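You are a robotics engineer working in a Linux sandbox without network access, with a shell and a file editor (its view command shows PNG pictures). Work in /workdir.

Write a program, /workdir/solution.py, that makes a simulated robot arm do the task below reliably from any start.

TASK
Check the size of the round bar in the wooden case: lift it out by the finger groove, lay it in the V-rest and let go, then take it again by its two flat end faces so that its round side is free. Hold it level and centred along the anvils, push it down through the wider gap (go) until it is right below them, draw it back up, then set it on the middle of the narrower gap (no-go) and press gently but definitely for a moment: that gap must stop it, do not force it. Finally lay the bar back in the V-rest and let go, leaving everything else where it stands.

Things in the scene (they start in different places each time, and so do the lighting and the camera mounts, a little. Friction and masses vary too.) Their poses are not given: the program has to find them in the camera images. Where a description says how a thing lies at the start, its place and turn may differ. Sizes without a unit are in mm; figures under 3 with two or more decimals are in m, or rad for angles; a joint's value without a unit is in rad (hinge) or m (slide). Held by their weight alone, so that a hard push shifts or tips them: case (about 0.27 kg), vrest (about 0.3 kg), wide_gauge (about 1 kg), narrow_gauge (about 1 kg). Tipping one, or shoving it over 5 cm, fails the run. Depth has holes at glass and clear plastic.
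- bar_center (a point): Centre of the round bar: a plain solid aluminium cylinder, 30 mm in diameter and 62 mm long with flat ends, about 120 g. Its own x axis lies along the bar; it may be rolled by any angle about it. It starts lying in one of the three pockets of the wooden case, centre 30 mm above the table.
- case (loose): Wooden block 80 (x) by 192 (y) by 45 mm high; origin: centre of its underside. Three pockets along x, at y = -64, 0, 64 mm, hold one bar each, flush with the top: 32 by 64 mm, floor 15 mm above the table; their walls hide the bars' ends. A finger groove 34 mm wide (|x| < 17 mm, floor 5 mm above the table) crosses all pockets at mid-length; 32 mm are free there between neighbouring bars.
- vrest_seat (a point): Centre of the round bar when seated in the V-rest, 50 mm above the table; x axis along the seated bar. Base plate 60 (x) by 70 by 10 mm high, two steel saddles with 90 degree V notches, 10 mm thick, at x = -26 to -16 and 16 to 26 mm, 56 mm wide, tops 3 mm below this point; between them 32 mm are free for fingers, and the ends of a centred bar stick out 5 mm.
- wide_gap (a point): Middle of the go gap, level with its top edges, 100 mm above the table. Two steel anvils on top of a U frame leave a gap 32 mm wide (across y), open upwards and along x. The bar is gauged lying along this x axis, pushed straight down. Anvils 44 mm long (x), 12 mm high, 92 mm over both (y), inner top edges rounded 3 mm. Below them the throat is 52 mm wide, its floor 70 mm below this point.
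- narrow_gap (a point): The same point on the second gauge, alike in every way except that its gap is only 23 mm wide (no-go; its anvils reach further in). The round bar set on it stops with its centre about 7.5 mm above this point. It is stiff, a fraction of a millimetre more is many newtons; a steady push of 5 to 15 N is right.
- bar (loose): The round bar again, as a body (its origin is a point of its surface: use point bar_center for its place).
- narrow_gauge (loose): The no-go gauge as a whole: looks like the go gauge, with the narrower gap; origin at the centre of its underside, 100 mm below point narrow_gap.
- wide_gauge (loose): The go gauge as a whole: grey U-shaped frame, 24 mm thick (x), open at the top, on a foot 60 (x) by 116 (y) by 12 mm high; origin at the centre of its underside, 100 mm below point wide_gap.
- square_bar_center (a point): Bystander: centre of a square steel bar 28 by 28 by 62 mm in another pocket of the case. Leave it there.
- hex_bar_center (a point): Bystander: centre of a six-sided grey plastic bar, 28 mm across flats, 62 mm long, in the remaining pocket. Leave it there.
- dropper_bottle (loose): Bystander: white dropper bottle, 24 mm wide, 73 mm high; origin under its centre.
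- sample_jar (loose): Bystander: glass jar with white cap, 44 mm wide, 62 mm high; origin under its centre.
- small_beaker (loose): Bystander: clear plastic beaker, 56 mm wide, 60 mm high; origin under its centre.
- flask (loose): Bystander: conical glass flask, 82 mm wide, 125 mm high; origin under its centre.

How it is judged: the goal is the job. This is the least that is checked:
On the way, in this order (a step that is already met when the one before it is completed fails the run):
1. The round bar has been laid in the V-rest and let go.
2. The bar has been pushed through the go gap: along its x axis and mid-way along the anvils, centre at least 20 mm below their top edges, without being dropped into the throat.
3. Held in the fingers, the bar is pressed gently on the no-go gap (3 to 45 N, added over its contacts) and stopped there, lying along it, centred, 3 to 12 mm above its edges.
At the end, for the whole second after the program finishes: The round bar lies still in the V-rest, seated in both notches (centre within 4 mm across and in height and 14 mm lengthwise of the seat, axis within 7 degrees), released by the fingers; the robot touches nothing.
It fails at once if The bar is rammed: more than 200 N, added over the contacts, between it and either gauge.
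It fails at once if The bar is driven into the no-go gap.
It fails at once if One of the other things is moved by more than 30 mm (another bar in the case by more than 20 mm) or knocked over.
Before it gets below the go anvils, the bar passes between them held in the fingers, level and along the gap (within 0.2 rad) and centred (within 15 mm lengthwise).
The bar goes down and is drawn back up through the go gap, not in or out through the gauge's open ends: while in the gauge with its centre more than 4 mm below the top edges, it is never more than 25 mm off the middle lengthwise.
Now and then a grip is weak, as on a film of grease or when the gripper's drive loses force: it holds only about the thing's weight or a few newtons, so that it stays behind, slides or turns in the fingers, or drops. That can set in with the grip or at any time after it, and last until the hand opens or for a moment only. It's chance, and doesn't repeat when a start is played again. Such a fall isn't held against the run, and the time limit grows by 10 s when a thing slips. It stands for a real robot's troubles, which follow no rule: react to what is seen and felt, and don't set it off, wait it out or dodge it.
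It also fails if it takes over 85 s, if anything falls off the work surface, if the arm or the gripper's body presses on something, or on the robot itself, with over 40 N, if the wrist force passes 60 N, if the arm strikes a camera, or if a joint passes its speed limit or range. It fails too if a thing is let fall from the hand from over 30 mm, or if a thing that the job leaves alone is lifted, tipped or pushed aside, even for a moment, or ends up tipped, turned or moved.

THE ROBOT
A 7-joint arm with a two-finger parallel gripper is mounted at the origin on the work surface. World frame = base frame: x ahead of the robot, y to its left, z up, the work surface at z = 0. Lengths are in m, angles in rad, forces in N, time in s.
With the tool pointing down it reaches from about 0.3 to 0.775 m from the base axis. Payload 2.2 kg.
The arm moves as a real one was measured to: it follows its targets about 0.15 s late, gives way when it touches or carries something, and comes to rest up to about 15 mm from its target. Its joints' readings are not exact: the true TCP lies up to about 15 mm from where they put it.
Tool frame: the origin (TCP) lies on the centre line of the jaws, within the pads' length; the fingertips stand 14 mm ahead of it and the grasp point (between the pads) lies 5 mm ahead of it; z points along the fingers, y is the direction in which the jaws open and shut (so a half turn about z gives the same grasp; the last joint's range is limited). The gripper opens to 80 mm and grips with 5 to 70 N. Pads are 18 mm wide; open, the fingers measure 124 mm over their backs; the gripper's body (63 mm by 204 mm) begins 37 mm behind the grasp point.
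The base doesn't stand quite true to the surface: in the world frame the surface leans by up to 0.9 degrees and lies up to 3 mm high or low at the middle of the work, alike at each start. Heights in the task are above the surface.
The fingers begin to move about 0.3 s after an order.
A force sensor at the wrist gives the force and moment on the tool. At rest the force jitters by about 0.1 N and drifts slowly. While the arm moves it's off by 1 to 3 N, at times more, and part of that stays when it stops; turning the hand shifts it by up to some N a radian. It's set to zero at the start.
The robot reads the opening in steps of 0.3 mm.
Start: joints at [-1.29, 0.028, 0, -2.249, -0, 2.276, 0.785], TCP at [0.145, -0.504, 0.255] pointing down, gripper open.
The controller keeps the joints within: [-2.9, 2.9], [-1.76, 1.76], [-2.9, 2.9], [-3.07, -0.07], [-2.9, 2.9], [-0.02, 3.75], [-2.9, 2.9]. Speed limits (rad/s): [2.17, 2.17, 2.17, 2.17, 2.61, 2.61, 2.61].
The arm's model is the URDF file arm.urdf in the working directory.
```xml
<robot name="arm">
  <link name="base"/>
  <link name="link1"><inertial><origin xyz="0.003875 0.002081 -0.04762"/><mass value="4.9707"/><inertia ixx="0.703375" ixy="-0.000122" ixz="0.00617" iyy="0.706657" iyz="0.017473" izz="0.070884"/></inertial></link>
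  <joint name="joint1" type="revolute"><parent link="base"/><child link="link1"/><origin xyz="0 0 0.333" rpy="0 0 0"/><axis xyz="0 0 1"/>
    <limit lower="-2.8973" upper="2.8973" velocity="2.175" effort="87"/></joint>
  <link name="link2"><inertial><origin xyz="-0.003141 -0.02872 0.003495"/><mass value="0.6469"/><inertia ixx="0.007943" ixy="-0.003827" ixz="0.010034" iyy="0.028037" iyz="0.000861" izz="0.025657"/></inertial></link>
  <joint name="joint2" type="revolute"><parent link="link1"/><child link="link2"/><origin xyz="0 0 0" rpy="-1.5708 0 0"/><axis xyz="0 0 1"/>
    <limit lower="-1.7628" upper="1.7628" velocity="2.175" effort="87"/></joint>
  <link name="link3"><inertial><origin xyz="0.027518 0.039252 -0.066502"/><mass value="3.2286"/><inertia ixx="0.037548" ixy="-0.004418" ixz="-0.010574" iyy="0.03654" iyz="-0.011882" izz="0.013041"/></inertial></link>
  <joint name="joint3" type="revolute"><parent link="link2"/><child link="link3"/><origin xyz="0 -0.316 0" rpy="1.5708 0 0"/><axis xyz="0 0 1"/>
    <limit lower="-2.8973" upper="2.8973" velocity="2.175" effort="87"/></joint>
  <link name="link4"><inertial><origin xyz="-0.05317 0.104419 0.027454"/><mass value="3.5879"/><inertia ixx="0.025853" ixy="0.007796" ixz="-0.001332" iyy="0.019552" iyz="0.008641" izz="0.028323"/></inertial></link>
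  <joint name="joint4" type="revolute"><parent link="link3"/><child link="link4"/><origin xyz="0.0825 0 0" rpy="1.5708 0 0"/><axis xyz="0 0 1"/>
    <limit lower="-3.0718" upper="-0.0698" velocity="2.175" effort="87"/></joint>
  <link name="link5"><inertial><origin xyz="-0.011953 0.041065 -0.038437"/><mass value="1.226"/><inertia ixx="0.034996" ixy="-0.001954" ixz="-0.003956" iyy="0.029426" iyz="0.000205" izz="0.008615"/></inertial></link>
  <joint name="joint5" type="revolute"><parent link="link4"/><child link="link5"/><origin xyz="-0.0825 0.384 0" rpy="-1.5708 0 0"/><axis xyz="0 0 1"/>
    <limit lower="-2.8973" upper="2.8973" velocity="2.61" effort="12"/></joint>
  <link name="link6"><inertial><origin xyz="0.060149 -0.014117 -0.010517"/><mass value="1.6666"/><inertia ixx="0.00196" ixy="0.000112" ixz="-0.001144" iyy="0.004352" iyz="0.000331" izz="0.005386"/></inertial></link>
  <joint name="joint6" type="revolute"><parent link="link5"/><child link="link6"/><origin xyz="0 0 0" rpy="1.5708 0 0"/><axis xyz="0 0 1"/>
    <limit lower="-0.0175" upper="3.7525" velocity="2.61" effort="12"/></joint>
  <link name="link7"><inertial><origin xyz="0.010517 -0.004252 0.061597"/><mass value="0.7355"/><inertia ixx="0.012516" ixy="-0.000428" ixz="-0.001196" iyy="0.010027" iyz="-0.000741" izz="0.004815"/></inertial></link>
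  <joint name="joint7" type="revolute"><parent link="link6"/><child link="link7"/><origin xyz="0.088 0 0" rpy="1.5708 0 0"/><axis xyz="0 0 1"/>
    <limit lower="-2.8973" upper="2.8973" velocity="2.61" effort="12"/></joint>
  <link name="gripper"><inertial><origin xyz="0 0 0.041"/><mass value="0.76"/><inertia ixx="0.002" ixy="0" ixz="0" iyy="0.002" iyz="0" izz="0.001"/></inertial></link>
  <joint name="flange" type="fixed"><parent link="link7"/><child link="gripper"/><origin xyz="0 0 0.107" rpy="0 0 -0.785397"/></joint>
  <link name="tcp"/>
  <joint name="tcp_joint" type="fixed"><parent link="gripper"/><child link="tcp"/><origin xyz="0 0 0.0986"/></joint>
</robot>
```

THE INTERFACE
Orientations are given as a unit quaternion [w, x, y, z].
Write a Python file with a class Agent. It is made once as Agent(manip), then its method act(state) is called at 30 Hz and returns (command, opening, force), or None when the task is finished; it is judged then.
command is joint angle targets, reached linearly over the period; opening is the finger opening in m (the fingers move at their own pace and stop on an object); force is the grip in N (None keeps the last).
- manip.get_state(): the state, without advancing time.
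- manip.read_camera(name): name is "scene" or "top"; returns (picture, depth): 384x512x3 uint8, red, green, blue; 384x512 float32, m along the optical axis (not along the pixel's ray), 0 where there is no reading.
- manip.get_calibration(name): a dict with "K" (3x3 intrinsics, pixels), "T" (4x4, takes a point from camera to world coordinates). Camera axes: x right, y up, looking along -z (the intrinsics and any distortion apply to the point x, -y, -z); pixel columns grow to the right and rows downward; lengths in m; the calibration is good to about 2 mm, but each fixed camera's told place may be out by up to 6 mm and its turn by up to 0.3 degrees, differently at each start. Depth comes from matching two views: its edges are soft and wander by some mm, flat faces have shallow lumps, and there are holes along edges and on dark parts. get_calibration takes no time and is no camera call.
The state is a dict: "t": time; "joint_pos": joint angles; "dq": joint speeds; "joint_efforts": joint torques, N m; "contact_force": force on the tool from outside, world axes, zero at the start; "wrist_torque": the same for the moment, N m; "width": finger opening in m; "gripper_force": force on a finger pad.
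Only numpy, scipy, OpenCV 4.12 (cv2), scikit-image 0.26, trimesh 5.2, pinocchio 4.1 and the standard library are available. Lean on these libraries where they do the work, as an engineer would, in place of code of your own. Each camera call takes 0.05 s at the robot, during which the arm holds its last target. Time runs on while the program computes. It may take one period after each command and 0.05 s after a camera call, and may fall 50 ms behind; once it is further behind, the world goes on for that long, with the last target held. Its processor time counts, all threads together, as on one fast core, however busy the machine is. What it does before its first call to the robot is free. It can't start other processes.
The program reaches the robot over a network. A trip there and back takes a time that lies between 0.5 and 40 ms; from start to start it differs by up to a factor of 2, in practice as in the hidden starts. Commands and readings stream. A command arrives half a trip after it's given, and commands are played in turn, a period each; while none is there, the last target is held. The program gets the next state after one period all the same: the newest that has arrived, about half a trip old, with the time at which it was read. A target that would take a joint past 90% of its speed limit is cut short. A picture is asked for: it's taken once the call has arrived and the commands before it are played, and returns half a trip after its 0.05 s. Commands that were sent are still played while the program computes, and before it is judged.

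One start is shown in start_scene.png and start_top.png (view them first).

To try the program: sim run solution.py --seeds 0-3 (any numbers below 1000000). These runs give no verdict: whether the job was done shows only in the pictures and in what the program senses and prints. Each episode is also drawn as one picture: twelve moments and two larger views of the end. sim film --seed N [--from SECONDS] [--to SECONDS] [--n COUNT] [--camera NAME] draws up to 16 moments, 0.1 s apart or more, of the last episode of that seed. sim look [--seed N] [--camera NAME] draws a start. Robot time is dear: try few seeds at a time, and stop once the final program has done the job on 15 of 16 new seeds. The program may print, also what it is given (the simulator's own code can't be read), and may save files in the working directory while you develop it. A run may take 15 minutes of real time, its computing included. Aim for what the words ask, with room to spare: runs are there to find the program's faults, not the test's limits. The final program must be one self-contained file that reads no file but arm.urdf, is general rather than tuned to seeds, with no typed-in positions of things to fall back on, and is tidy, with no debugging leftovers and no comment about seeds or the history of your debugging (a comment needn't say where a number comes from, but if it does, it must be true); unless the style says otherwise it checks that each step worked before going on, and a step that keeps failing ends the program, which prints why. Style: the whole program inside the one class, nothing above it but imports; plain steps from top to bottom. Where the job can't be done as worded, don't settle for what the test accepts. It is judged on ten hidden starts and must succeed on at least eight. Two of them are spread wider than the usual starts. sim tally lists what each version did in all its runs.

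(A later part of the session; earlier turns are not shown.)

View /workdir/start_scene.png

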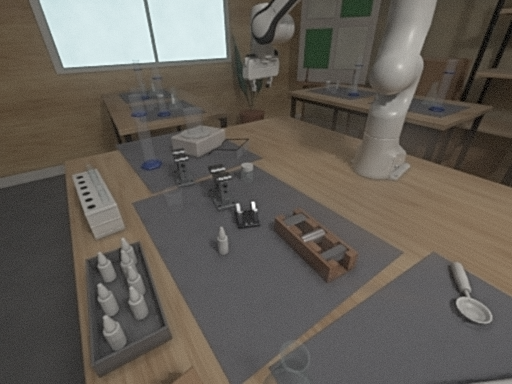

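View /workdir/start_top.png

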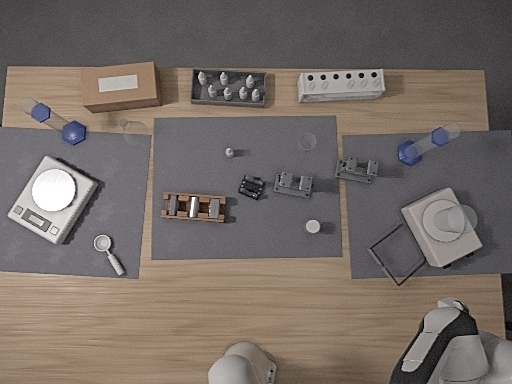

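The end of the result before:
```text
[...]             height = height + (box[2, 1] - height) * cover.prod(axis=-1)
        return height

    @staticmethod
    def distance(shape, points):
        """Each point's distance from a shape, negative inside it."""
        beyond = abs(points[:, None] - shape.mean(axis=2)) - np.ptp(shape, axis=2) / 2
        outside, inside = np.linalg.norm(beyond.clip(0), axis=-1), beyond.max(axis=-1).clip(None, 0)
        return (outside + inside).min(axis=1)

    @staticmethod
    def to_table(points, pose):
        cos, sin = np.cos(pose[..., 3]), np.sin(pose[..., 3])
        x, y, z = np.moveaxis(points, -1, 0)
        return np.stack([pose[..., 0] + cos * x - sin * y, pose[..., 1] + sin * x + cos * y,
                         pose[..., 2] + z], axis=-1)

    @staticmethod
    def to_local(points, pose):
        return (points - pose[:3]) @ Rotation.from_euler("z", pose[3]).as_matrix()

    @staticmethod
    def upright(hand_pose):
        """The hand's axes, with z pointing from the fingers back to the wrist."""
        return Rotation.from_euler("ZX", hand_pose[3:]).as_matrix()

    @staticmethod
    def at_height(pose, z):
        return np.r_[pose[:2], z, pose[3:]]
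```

```bash
cd /workdir && sim run solution.py --seeds 208-211
```

View /workdir/pics/film_64_206.png

```text
seed 208: ran (49.09 s, 0.96 s of it while the program computed)
  peaks (forces smoothed over 0.04 s; joint_speed as a share of its limit): {'wrist_N': 6.79, 'joint_speed': 0.64}
  printed:
    Done: the bar passes the go gap and is stopped by the no-go gap.
seed 209: ran (47.68 s, 0.98 s of it while the program computed)
  peaks (forces smoothed over 0.04 s; joint_speed as a share of its limit): {'wrist_N': 6.58, 'joint_speed': 0.66}
  printed:
    Done: the bar passes the go gap and is stopped by the no-go gap.
seed 210: ran (48.65 s, 0.97 s of it while the program computed)
  peaks (forces smoothed over 0.04 s; joint_speed as a share of its limit): {'wrist_N': 6.5, 'joint_speed': 0.72}
  printed:
    Done: the bar passes the go gap and is stopped by the no-go gap.
seed 211: ran (48.03 s, 0.97 s of it while the program computed)
  peaks (forces smoothed over 0.04 s; joint_speed as a share of its limit): {'wrist_N': 6.32, 'joint_speed': 0.64}
  printed:
    Done: the bar passes the go gap and is stopped by the no-go gap.
seed 208 drawn, picture: /workdir/pics/film_68_208.png
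seed 209 drawn, picture: /workdir/pics/film_68_209.png
seed 210 drawn, picture: /workdir/pics/film_68_210.png
seed 211 drawn, picture: /workdir/pics/film_68_211.png
4 run
```

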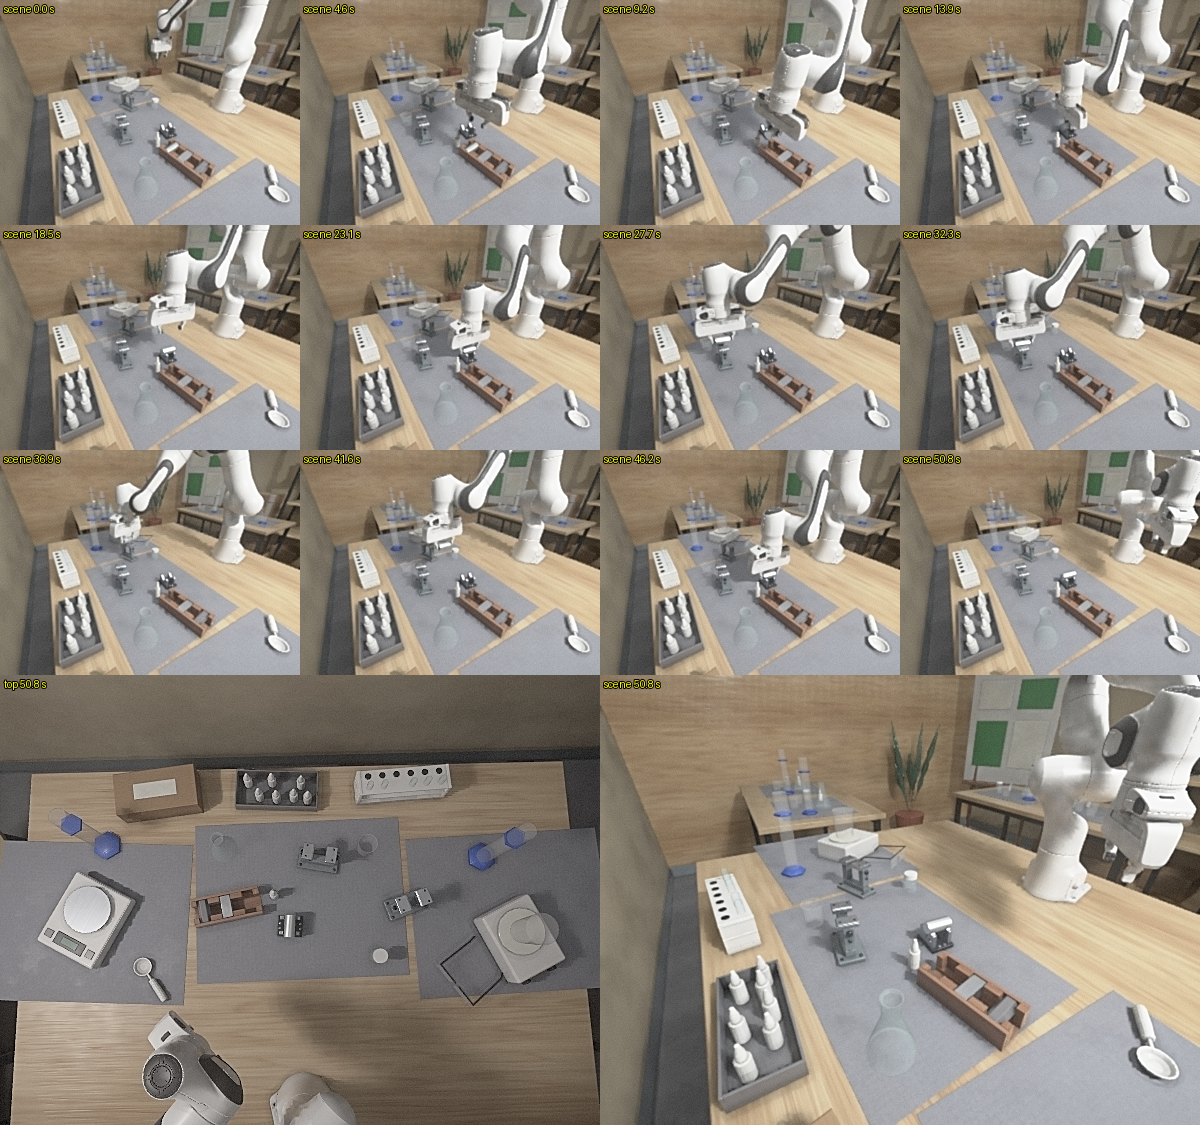

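```bash
cd /workdir && sim run solution.py --seeds 212-215 && for s in $(seq 200 215); do sim film --seed $s --from 0 --to 0.1 --n 1 --camera top; done; ls pics | grep -E '_2[01][0-9]\.png'
```

```text
seed 212: ran (49.77 s, 0.92 s of it while the program computed)
  peaks (forces smoothed over 0.04 s; joint_speed as a share of its limit): {'wrist_N': 6.39, 'joint_speed': 0.68}
  printed:
    Done: the bar passes the go gap and is stopped by the no-go gap.
seed 213: ran (50.22 s, 0.99 s of it while the program computed)
  peaks (forces smoothed over 0.04 s; joint_speed as a share of its limit): {'wrist_N': 6.41, 'joint_speed': 0.67}
  printed:
    Done: the bar passes the go gap and is stopped by the no-go gap.
seed 214: ran (47.24 s, 0.82 s of it while the program computed)
  peaks (forces smoothed over 0.04 s; joint_speed as a share of its limit): {'wrist_N': 6.65, 'joint_speed': 0.64}
  printed:
    Done: the bar passes the go gap and is stopped by the no-go gap.
seed 215: ran (49.19 s, 1.0 s of it while the program computed)
  peaks (forces smoothed over 0.04 s; joint_speed as a share of its limit): {'wrist_N': 6.89, 'joint_speed': 0.63}
  printed:
    8.0 s: the grip is weak; gripping anew.
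    Done: the bar passes the go gap and is stopped by the no-go gap.
seed 212 drawn, picture: /workdir/pics/film_72_212.png
seed 213 drawn, picture: /workdir/pics/film_72_213.png
seed 214 drawn, picture: /workdir/pics/film_72_214.png
seed 215 drawn, picture: /workdir/pics/film_72_215.png
4 run
picture: /workdir/pics/part_4_200.png
picture: /workdir/pics/part_5_201.png
picture: /workdir/pics/part_6_202.png
picture: /workdir/pics/part_7_203.png
picture: /workdir/pics/part_8_204.png
picture: /workdir/pics/part_9_205.png
picture: /workdir/pics/part_10_206.png
picture: /workdir/pics/part_11_207.png
picture: /workdir/pics/part_12_208.png
picture: /workdir/pics/part_13_209.png
picture: /workdir/pics/part_14_210.png
picture: /workdir/pics/part_15_211.png
picture: /workdir/pics/part_16_212.png
picture: /workdir/pics/part_17_213.png
picture: /workdir/pics/part_18_214.png
picture: /workdir/pics/part_19_215.png
film_60_200.png
film_60_201.png
film_60_202.png
film_60_203.png
film_64_204.png
film_64_205.png
film_64_206.png
film_64_207.png
film_68_208.png
film_68_209.png
film_68_210.png
film_68_211.png
film_72_212.png
film_72_213.png
film_72_214.png
film_72_215.png
part_10_206.png
part_11_207.png
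part_12_208.png
part_13_209.png
part_14_210.png
part_15_211.png
part_16_212.png
part_17_213.png
part_18_214.png
part_19_215.png
part_4_200.png
part_5_201.png
part_6_202.png
part_7_203.png
part_8_204.png
part_9_205.png
```

```bash
cd /workdir && cat > dev/compare.py <<'E'
import cv2, glob, numpy as np
rows=[]
for s in range(200,216):
    a=cv2.imread(glob.glob(f'pics/part_*_{s}.png')[0])[:450,:600]
    b=cv2.imread(glob.glob(f'pics/film_*_{s}.png')[0])[675:1125,:600]
    d=np.clip(np.abs(cv2.GaussianBlur(a,(3,3),0).astype(float)-cv2.GaussianBlur(b,(3,3),0))*3,0,255).astype(np.uint8)
    r=np.hstack([cv2.resize(x[115:335,140:470],None,fx=1.6,fy=1.6,interpolation=cv2.INTER_CUBIC) for x in (a,b,d)])
    cv2.putText(r,str(s),(4,20),0,0.7,(0,255,255),2)
    rows.append(r)
for i in range(4): cv2.imwrite(f'data/cmp{i}.png',np.vstack(rows[4*i:4*i+4]))
E
python3 dev/compare.py
```

View /workdir/data/cmp0.png

View /workdir/data/cmp1.png

View /workdir/data/cmp2.png

View /workdir/data/cmp3.png

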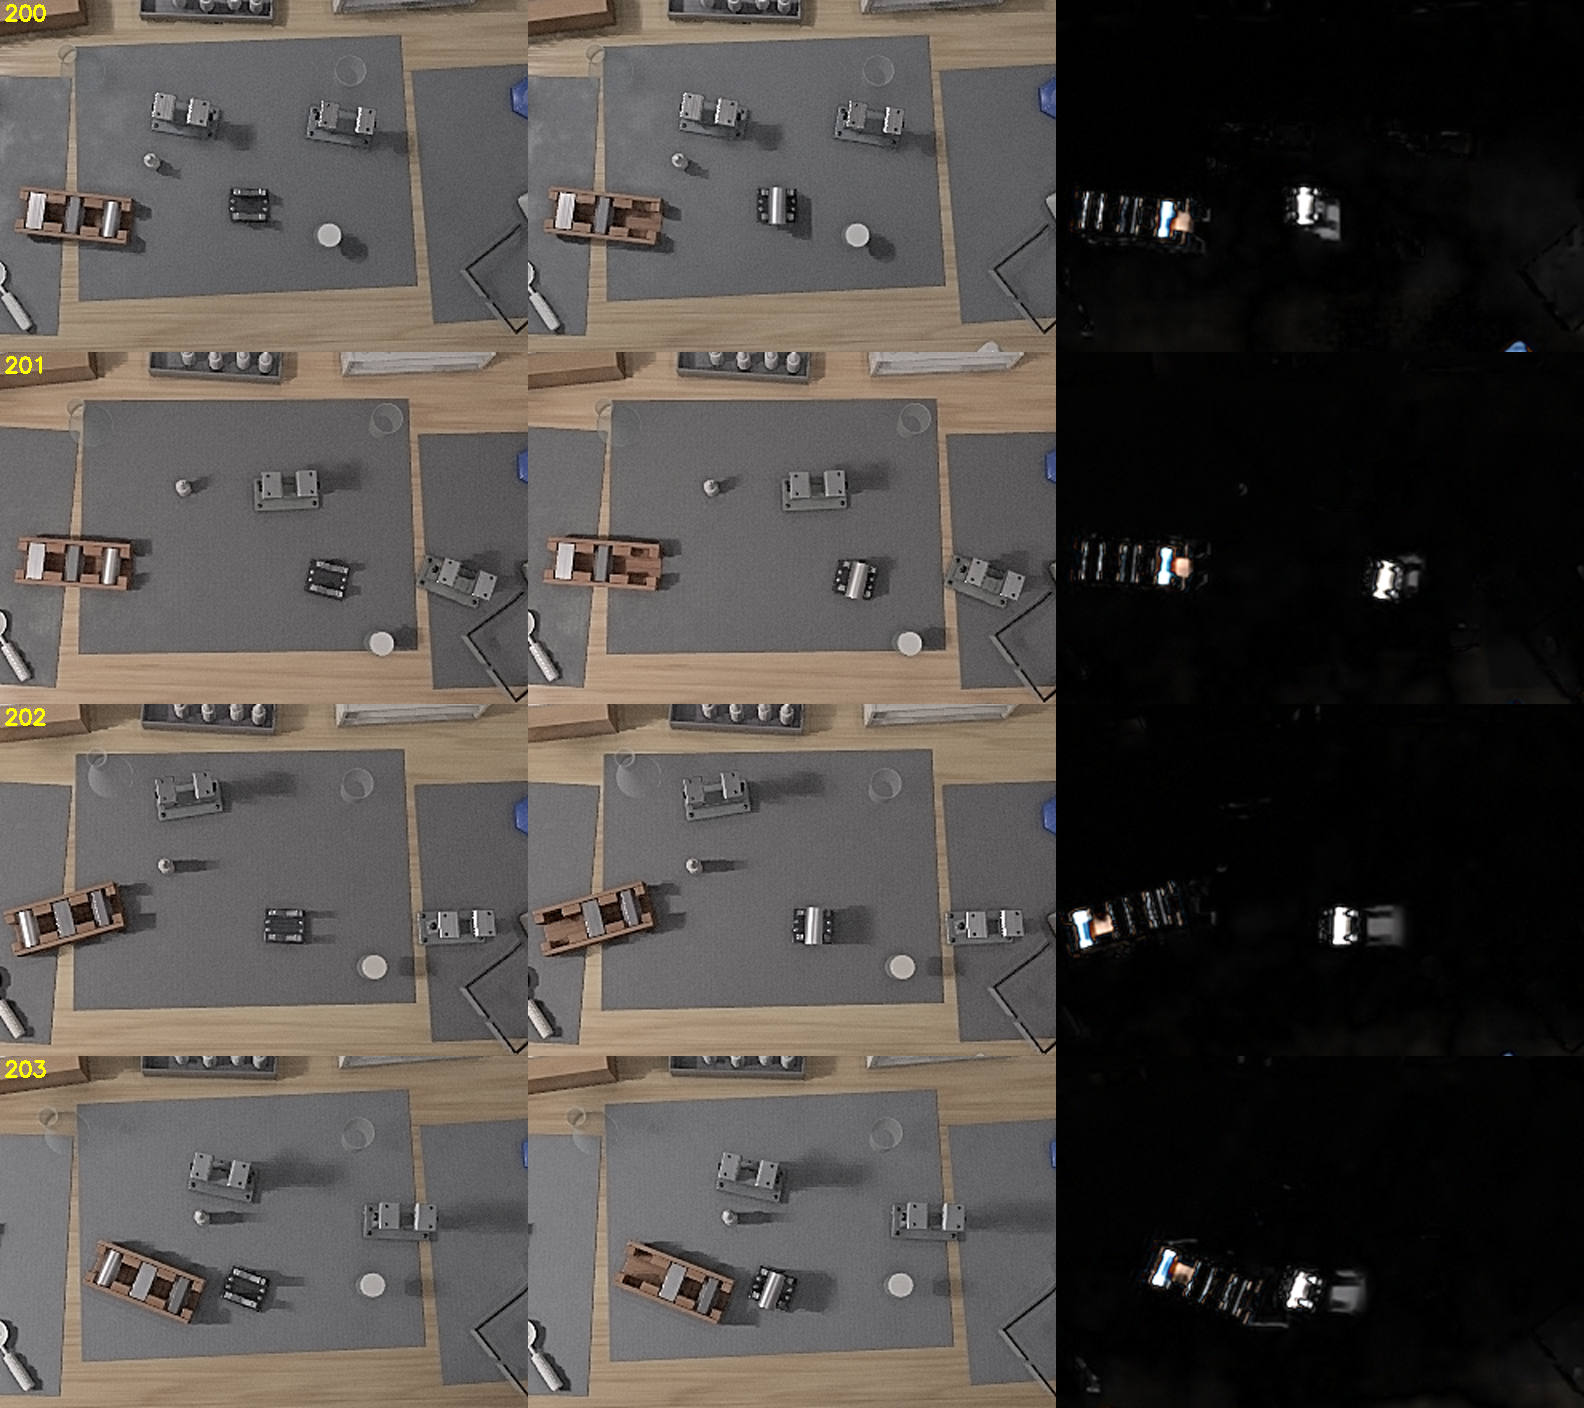

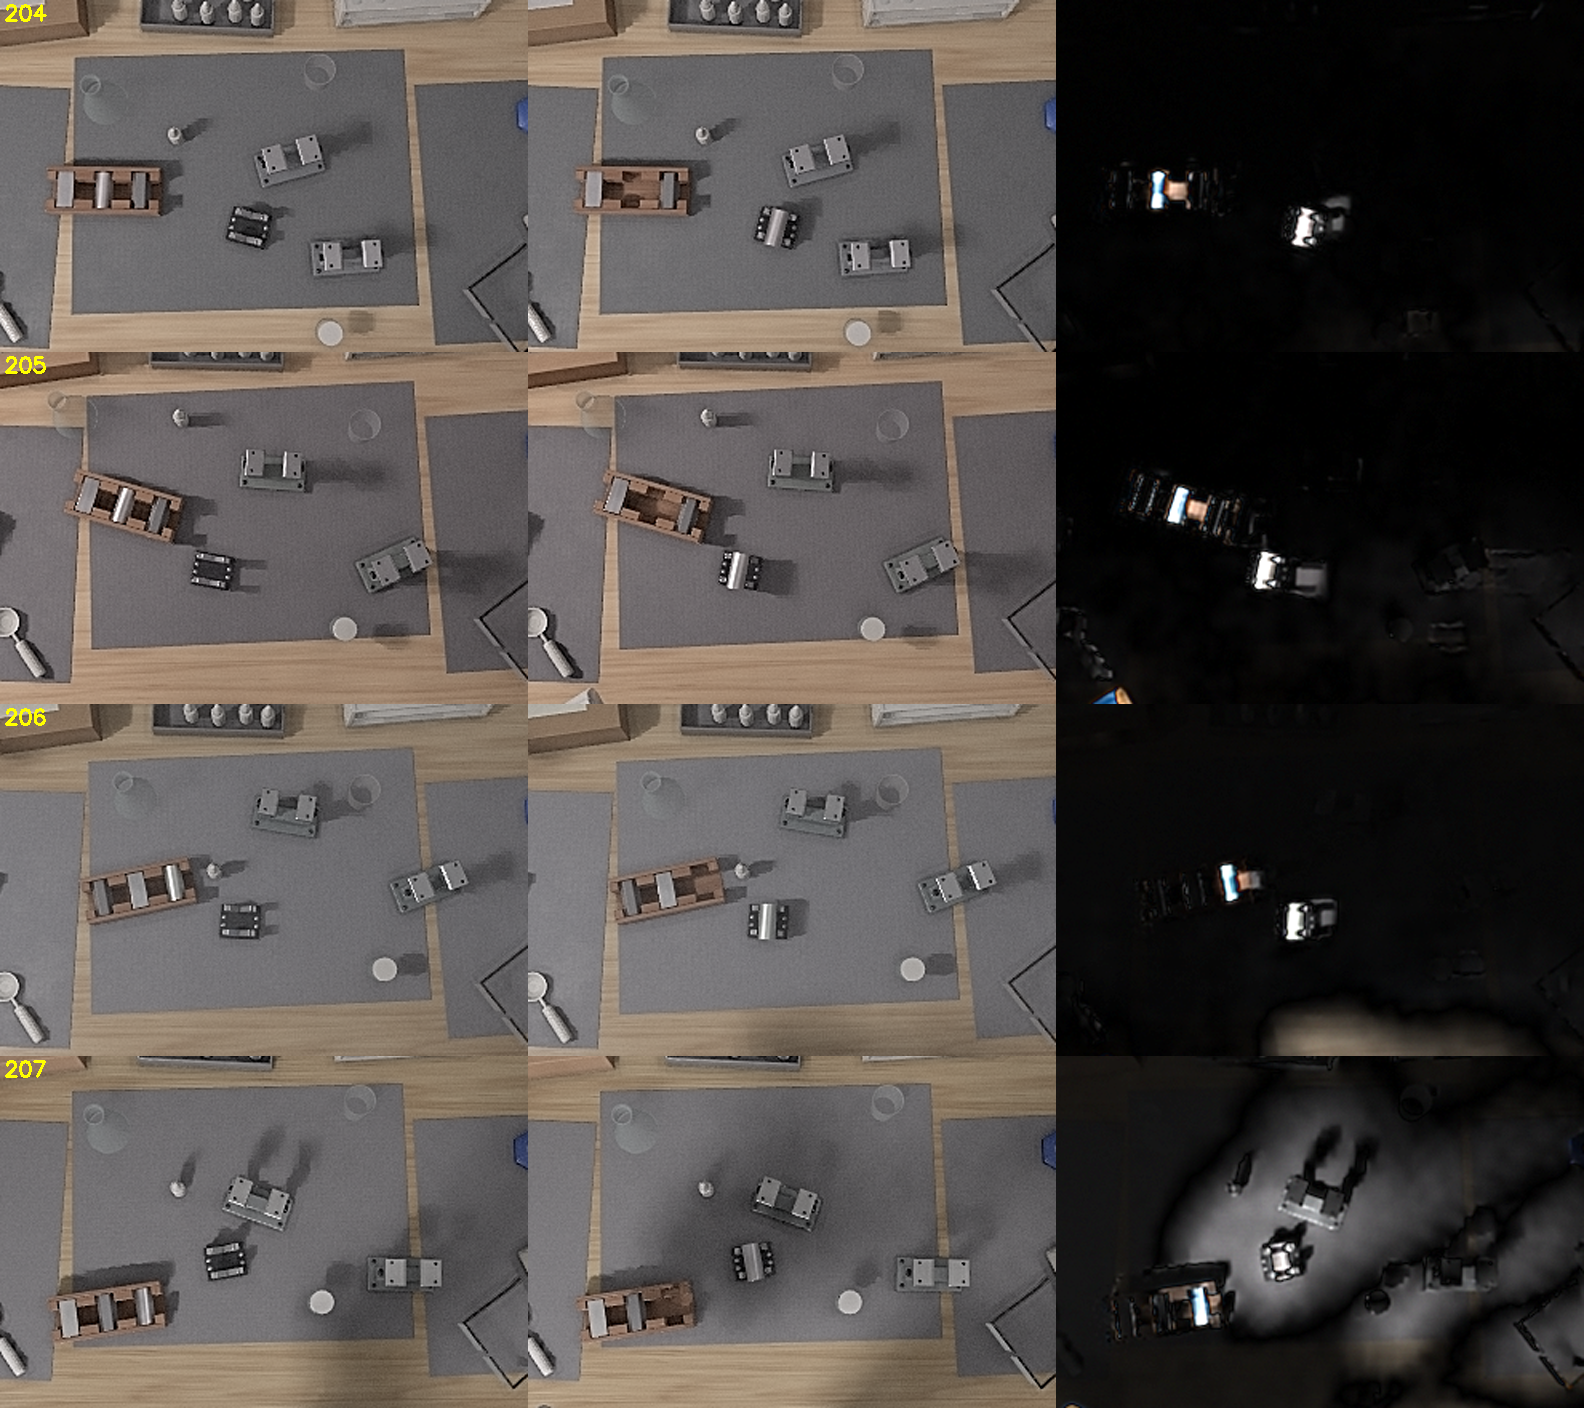

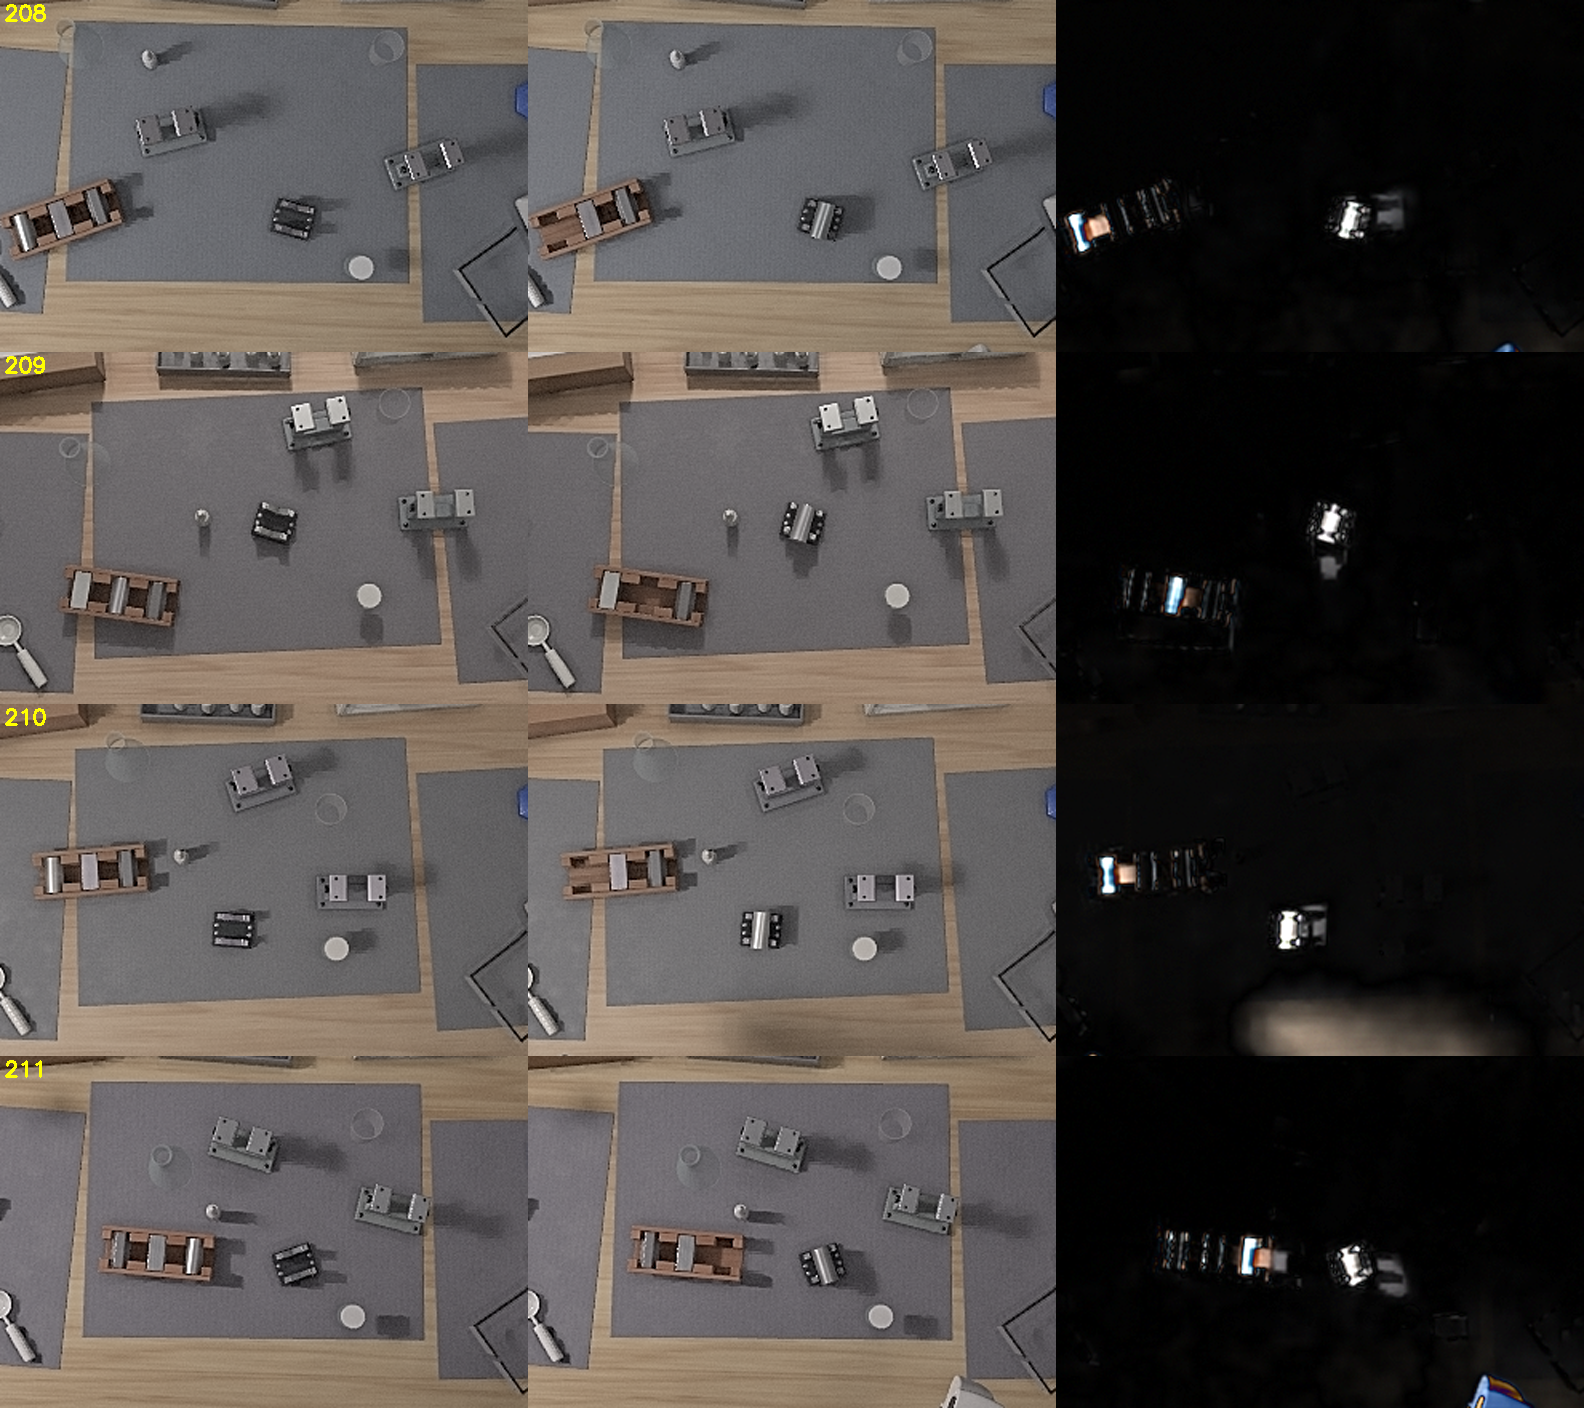

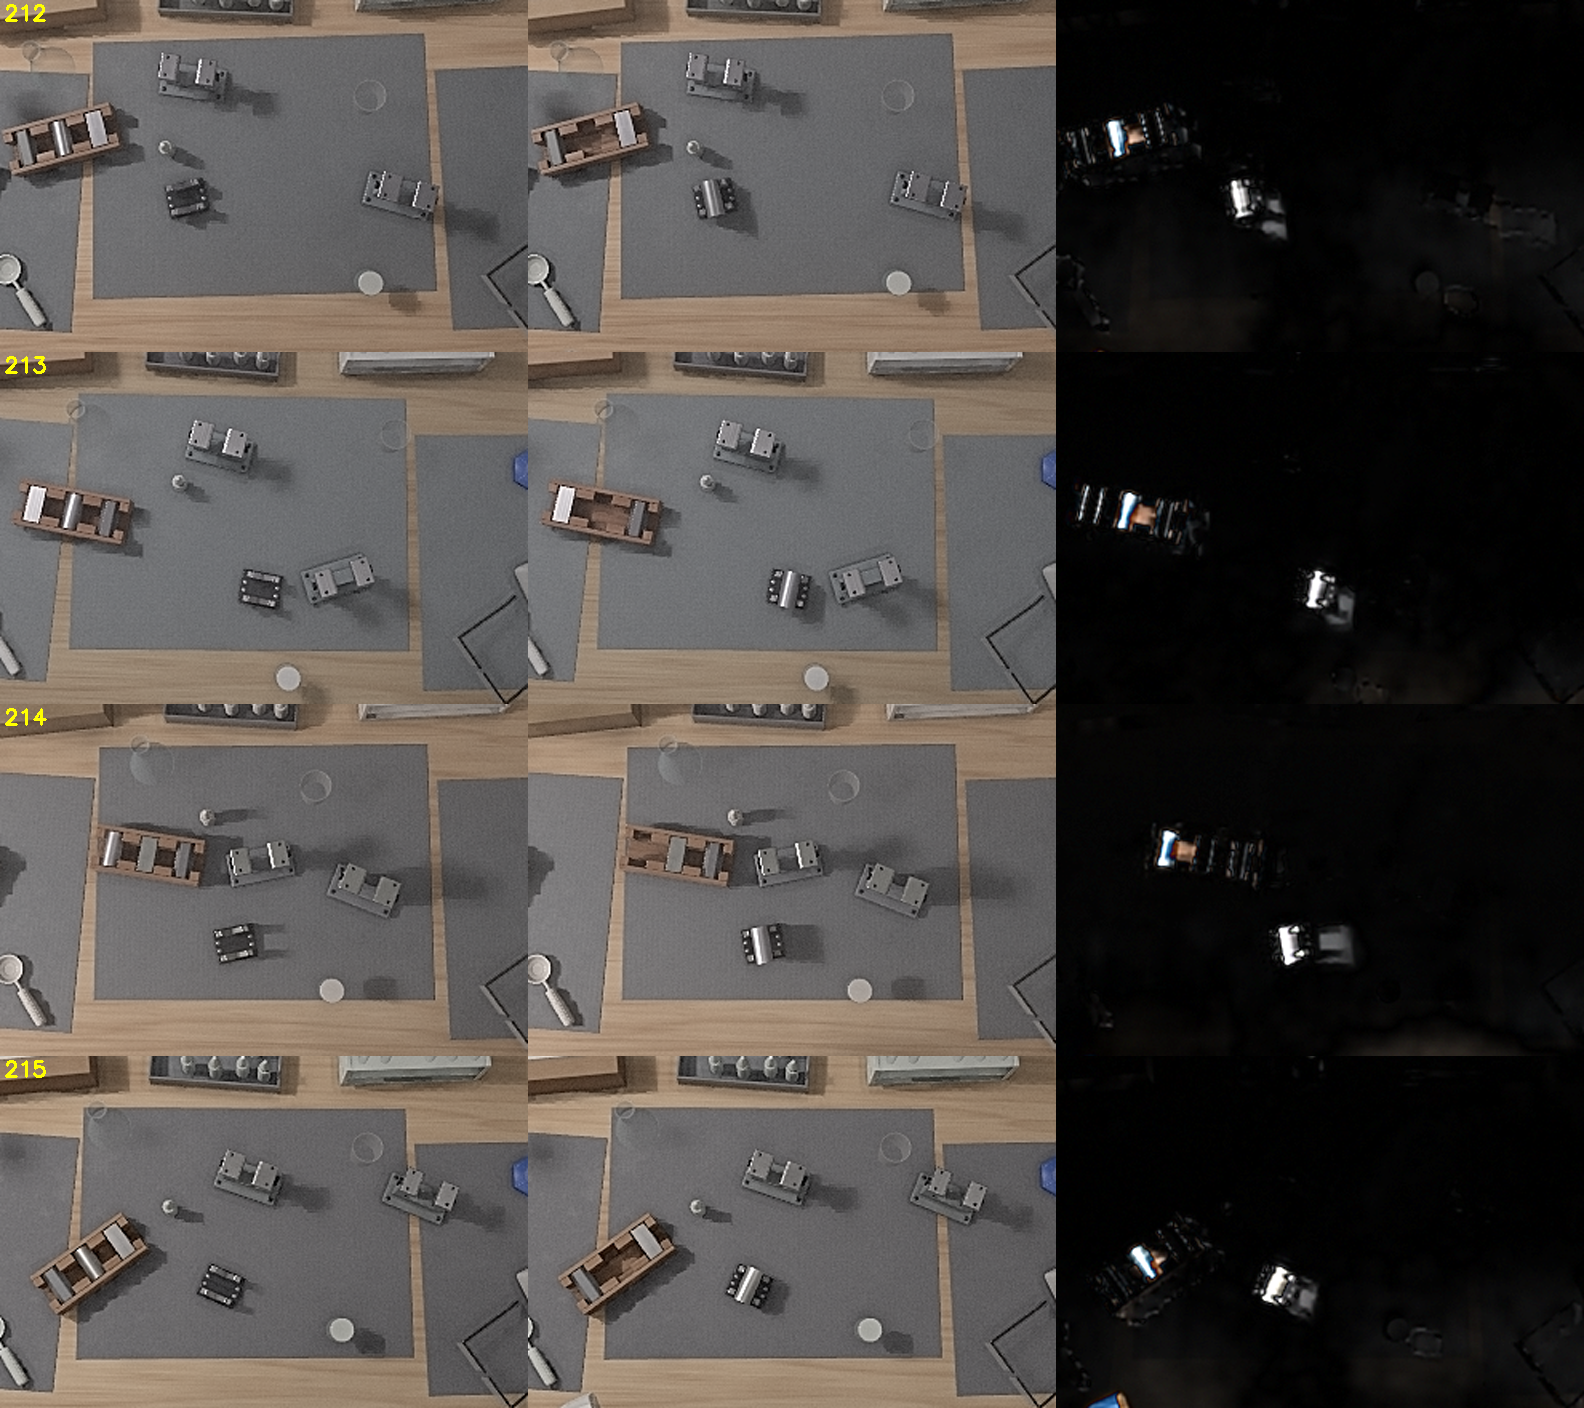

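```bash
cd /workdir && cat > dev/caseshift.py <<'E'
import cv2, glob, numpy as np
from scipy import ndimage as nd
from scipy.optimize import least_squares
for s in range(200,216):
    a=cv2.imread(glob.glob(f'pics/part_*_{s}.png')[0])[:450,:600].astype(np.float32)
    b=cv2.imread(glob.glob(f'pics/film_*_{s}.png')[0])[675:1125,:600].astype(np.float32)
    B,G,R=cv2.split(cv2.GaussianBlur(a,(3,3),0))
    m=(R/(G+1)>1.27)&(R>50); m[:160]=0; m[320:]=0; m[:,300:]=0; m[:,:125]=0
    m=nd.binary_closing(m,iterations=3); l,n=nd.label(m); m=l==1+np.bincount(l.ravel())[1:].argmax()
    rect=cv2.minAreaRect(np.argwhere(m)[:,::-1].astype(np.float32)); mm=192/max(rect[1])
    mask=cv2.fillConvexPoly(np.zeros(m.shape,np.uint8),cv2.boxPoints(rect).astype(np.int32),1)>0
    ga,gb=[cv2.GaussianBlur(x.mean(2),(0,0),0.8) for x in (a,b)]
    d=np.abs(cv2.GaussianBlur(ga-gb*np.median(ga[mask]/gb[mask]),(0,0),2)); y0,x0=np.unravel_index((d*mask).argmax(),d.shape)
    yy,xx=np.nonzero(nd.binary_dilation(mask,iterations=1)); k=np.hypot(yy-y0,xx-x0)>16; yy,xx=yy[k],xx[k]
    cx,cy=rect[0]
    def f(p):
        X=xx+p[0]-p[2]*(yy-cy); Y=yy+p[1]+p[2]*(xx-cx)
        return nd.map_coordinates(gb,[Y,X],order=1)*p[3]+p[4]-ga[yy,xx]
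    p=least_squares(f,[0.1,0.1,0,1,0],loss='soft_l1',f_scale=4,diff_step=None,x_scale=[1,1,.02,.1,10]).x
    print(s,'mm/px %.2f'%mm,'right %.1f down %.1f mm, turn %.1f deg'%(p[0]*mm,p[1]*mm,np.degrees(p[2])))
E
python3 dev/caseshift.py; sim tally | tail -15; md5sum solution.py
```

```text
200 mm/px 10.35 right 2.7 down 1.5 mm, turn 1.6 deg
201 mm/px 4.46 right 2.5 down 0.4 mm, turn 0.0 deg
202 mm/px 4.21 right 2.4 down -0.4 mm, turn -0.0 deg
203 mm/px 7.89 right 2.6 down 1.3 mm, turn 1.1 deg
204 mm/px 8.13 right 0.9 down 2.1 mm, turn 0.0 deg
205 mm/px 10.99 right 1.3 down 1.0 mm, turn -0.3 deg
206 mm/px 96.00 right 9.6 down 9.6 mm, turn 0.0 deg
207 mm/px 8.49 right 1.4 down 0.2 mm, turn -0.5 deg
208 mm/px 18.83 right 1.9 down 1.9 mm, turn 0.0 deg
209 mm/px 8.00 right 2.7 down 0.7 mm, turn -1.1 deg
210 mm/px 8.49 right -0.2 down 1.8 mm, turn -0.8 deg
211 mm/px 6.92 right 2.4 down 0.6 mm, turn 0.9 deg
212 mm/px 23.35 right 2.3 down 2.3 mm, turn 0.0 deg
213 mm/px 18.85 right 1.9 down 1.9 mm, turn 0.0 deg
214 mm/px 23.31 right 2.3 down 2.3 mm, turn 0.0 deg
215 mm/px 4.12 right -0.5 down 0.4 mm, turn 0.1 deg
versions 1-1: 6 runs
version 2, dev/arm.py: 2 runs, on seeds 0-1; peak wrist force 1 N, highest fall 0 mm, largest shift of a thing to be left alone 0 mm
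version 3, dev/arm2.py: 3 runs, on seeds 6-8; peak wrist force 2 N, highest fall 0 mm, largest shift of a thing to be left alone 0 mm
version 4, dev/cap.py: 18 runs, on seeds 10-27; peak wrist force 0 N, highest fall 0 mm, largest shift of a thing to be left alone 0 mm
version 5, dev/wrapt.py: 2 runs, on seeds 0-1; peak wrist force 8 N, highest fall 0 mm, largest shift of a thing to be left alone 1 mm
version 6, dev/wrapt.py: 4 runs, on seeds 2-5; peak wrist force 7 N, highest fall 0 mm, largest shift of a thing to be left alone 2 mm
version 7, dev/drop.py: 4 runs, on seeds 0-3; peak wrist force 7 N, highest fall 72 mm, largest shift of a thing to be left alone 2 mm
version 8, dev/drop.py: 4 runs, on seeds 1-4; peak wrist force 30 N, highest fall 48 mm, largest shift of a thing to be left alone 10 mm
version 9, dev/wrap.py: 4 runs, on seeds 10-13; peak wrist force 7 N, highest fall 0 mm, largest shift of a thing to be left alone 4 mm
version 10, dev/stage.py: 2 runs, on seeds 3,13; peak wrist force 18 N, highest fall 18 mm, largest shift of a thing to be left alone 2 mm
version 11, dev/stage.py: 3 runs, on seeds 3,13; peak wrist force 7 N, highest fall 8 mm, largest shift of a thing to be left alone 2 mm
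version 12, solution.py: 4 runs, on seeds 100-103; peak wrist force 8 N, highest fall 0 mm, largest shift of a thing to be left alone 4 mm
version 13, solution.py as it stands: 16 runs, on seeds 200-215; peak wrist force 7 N, highest fall 0 mm, largest shift of a thing to be left alone 2 mm
adc4a917a0de057e2f7404804d96be04  solution.py
```

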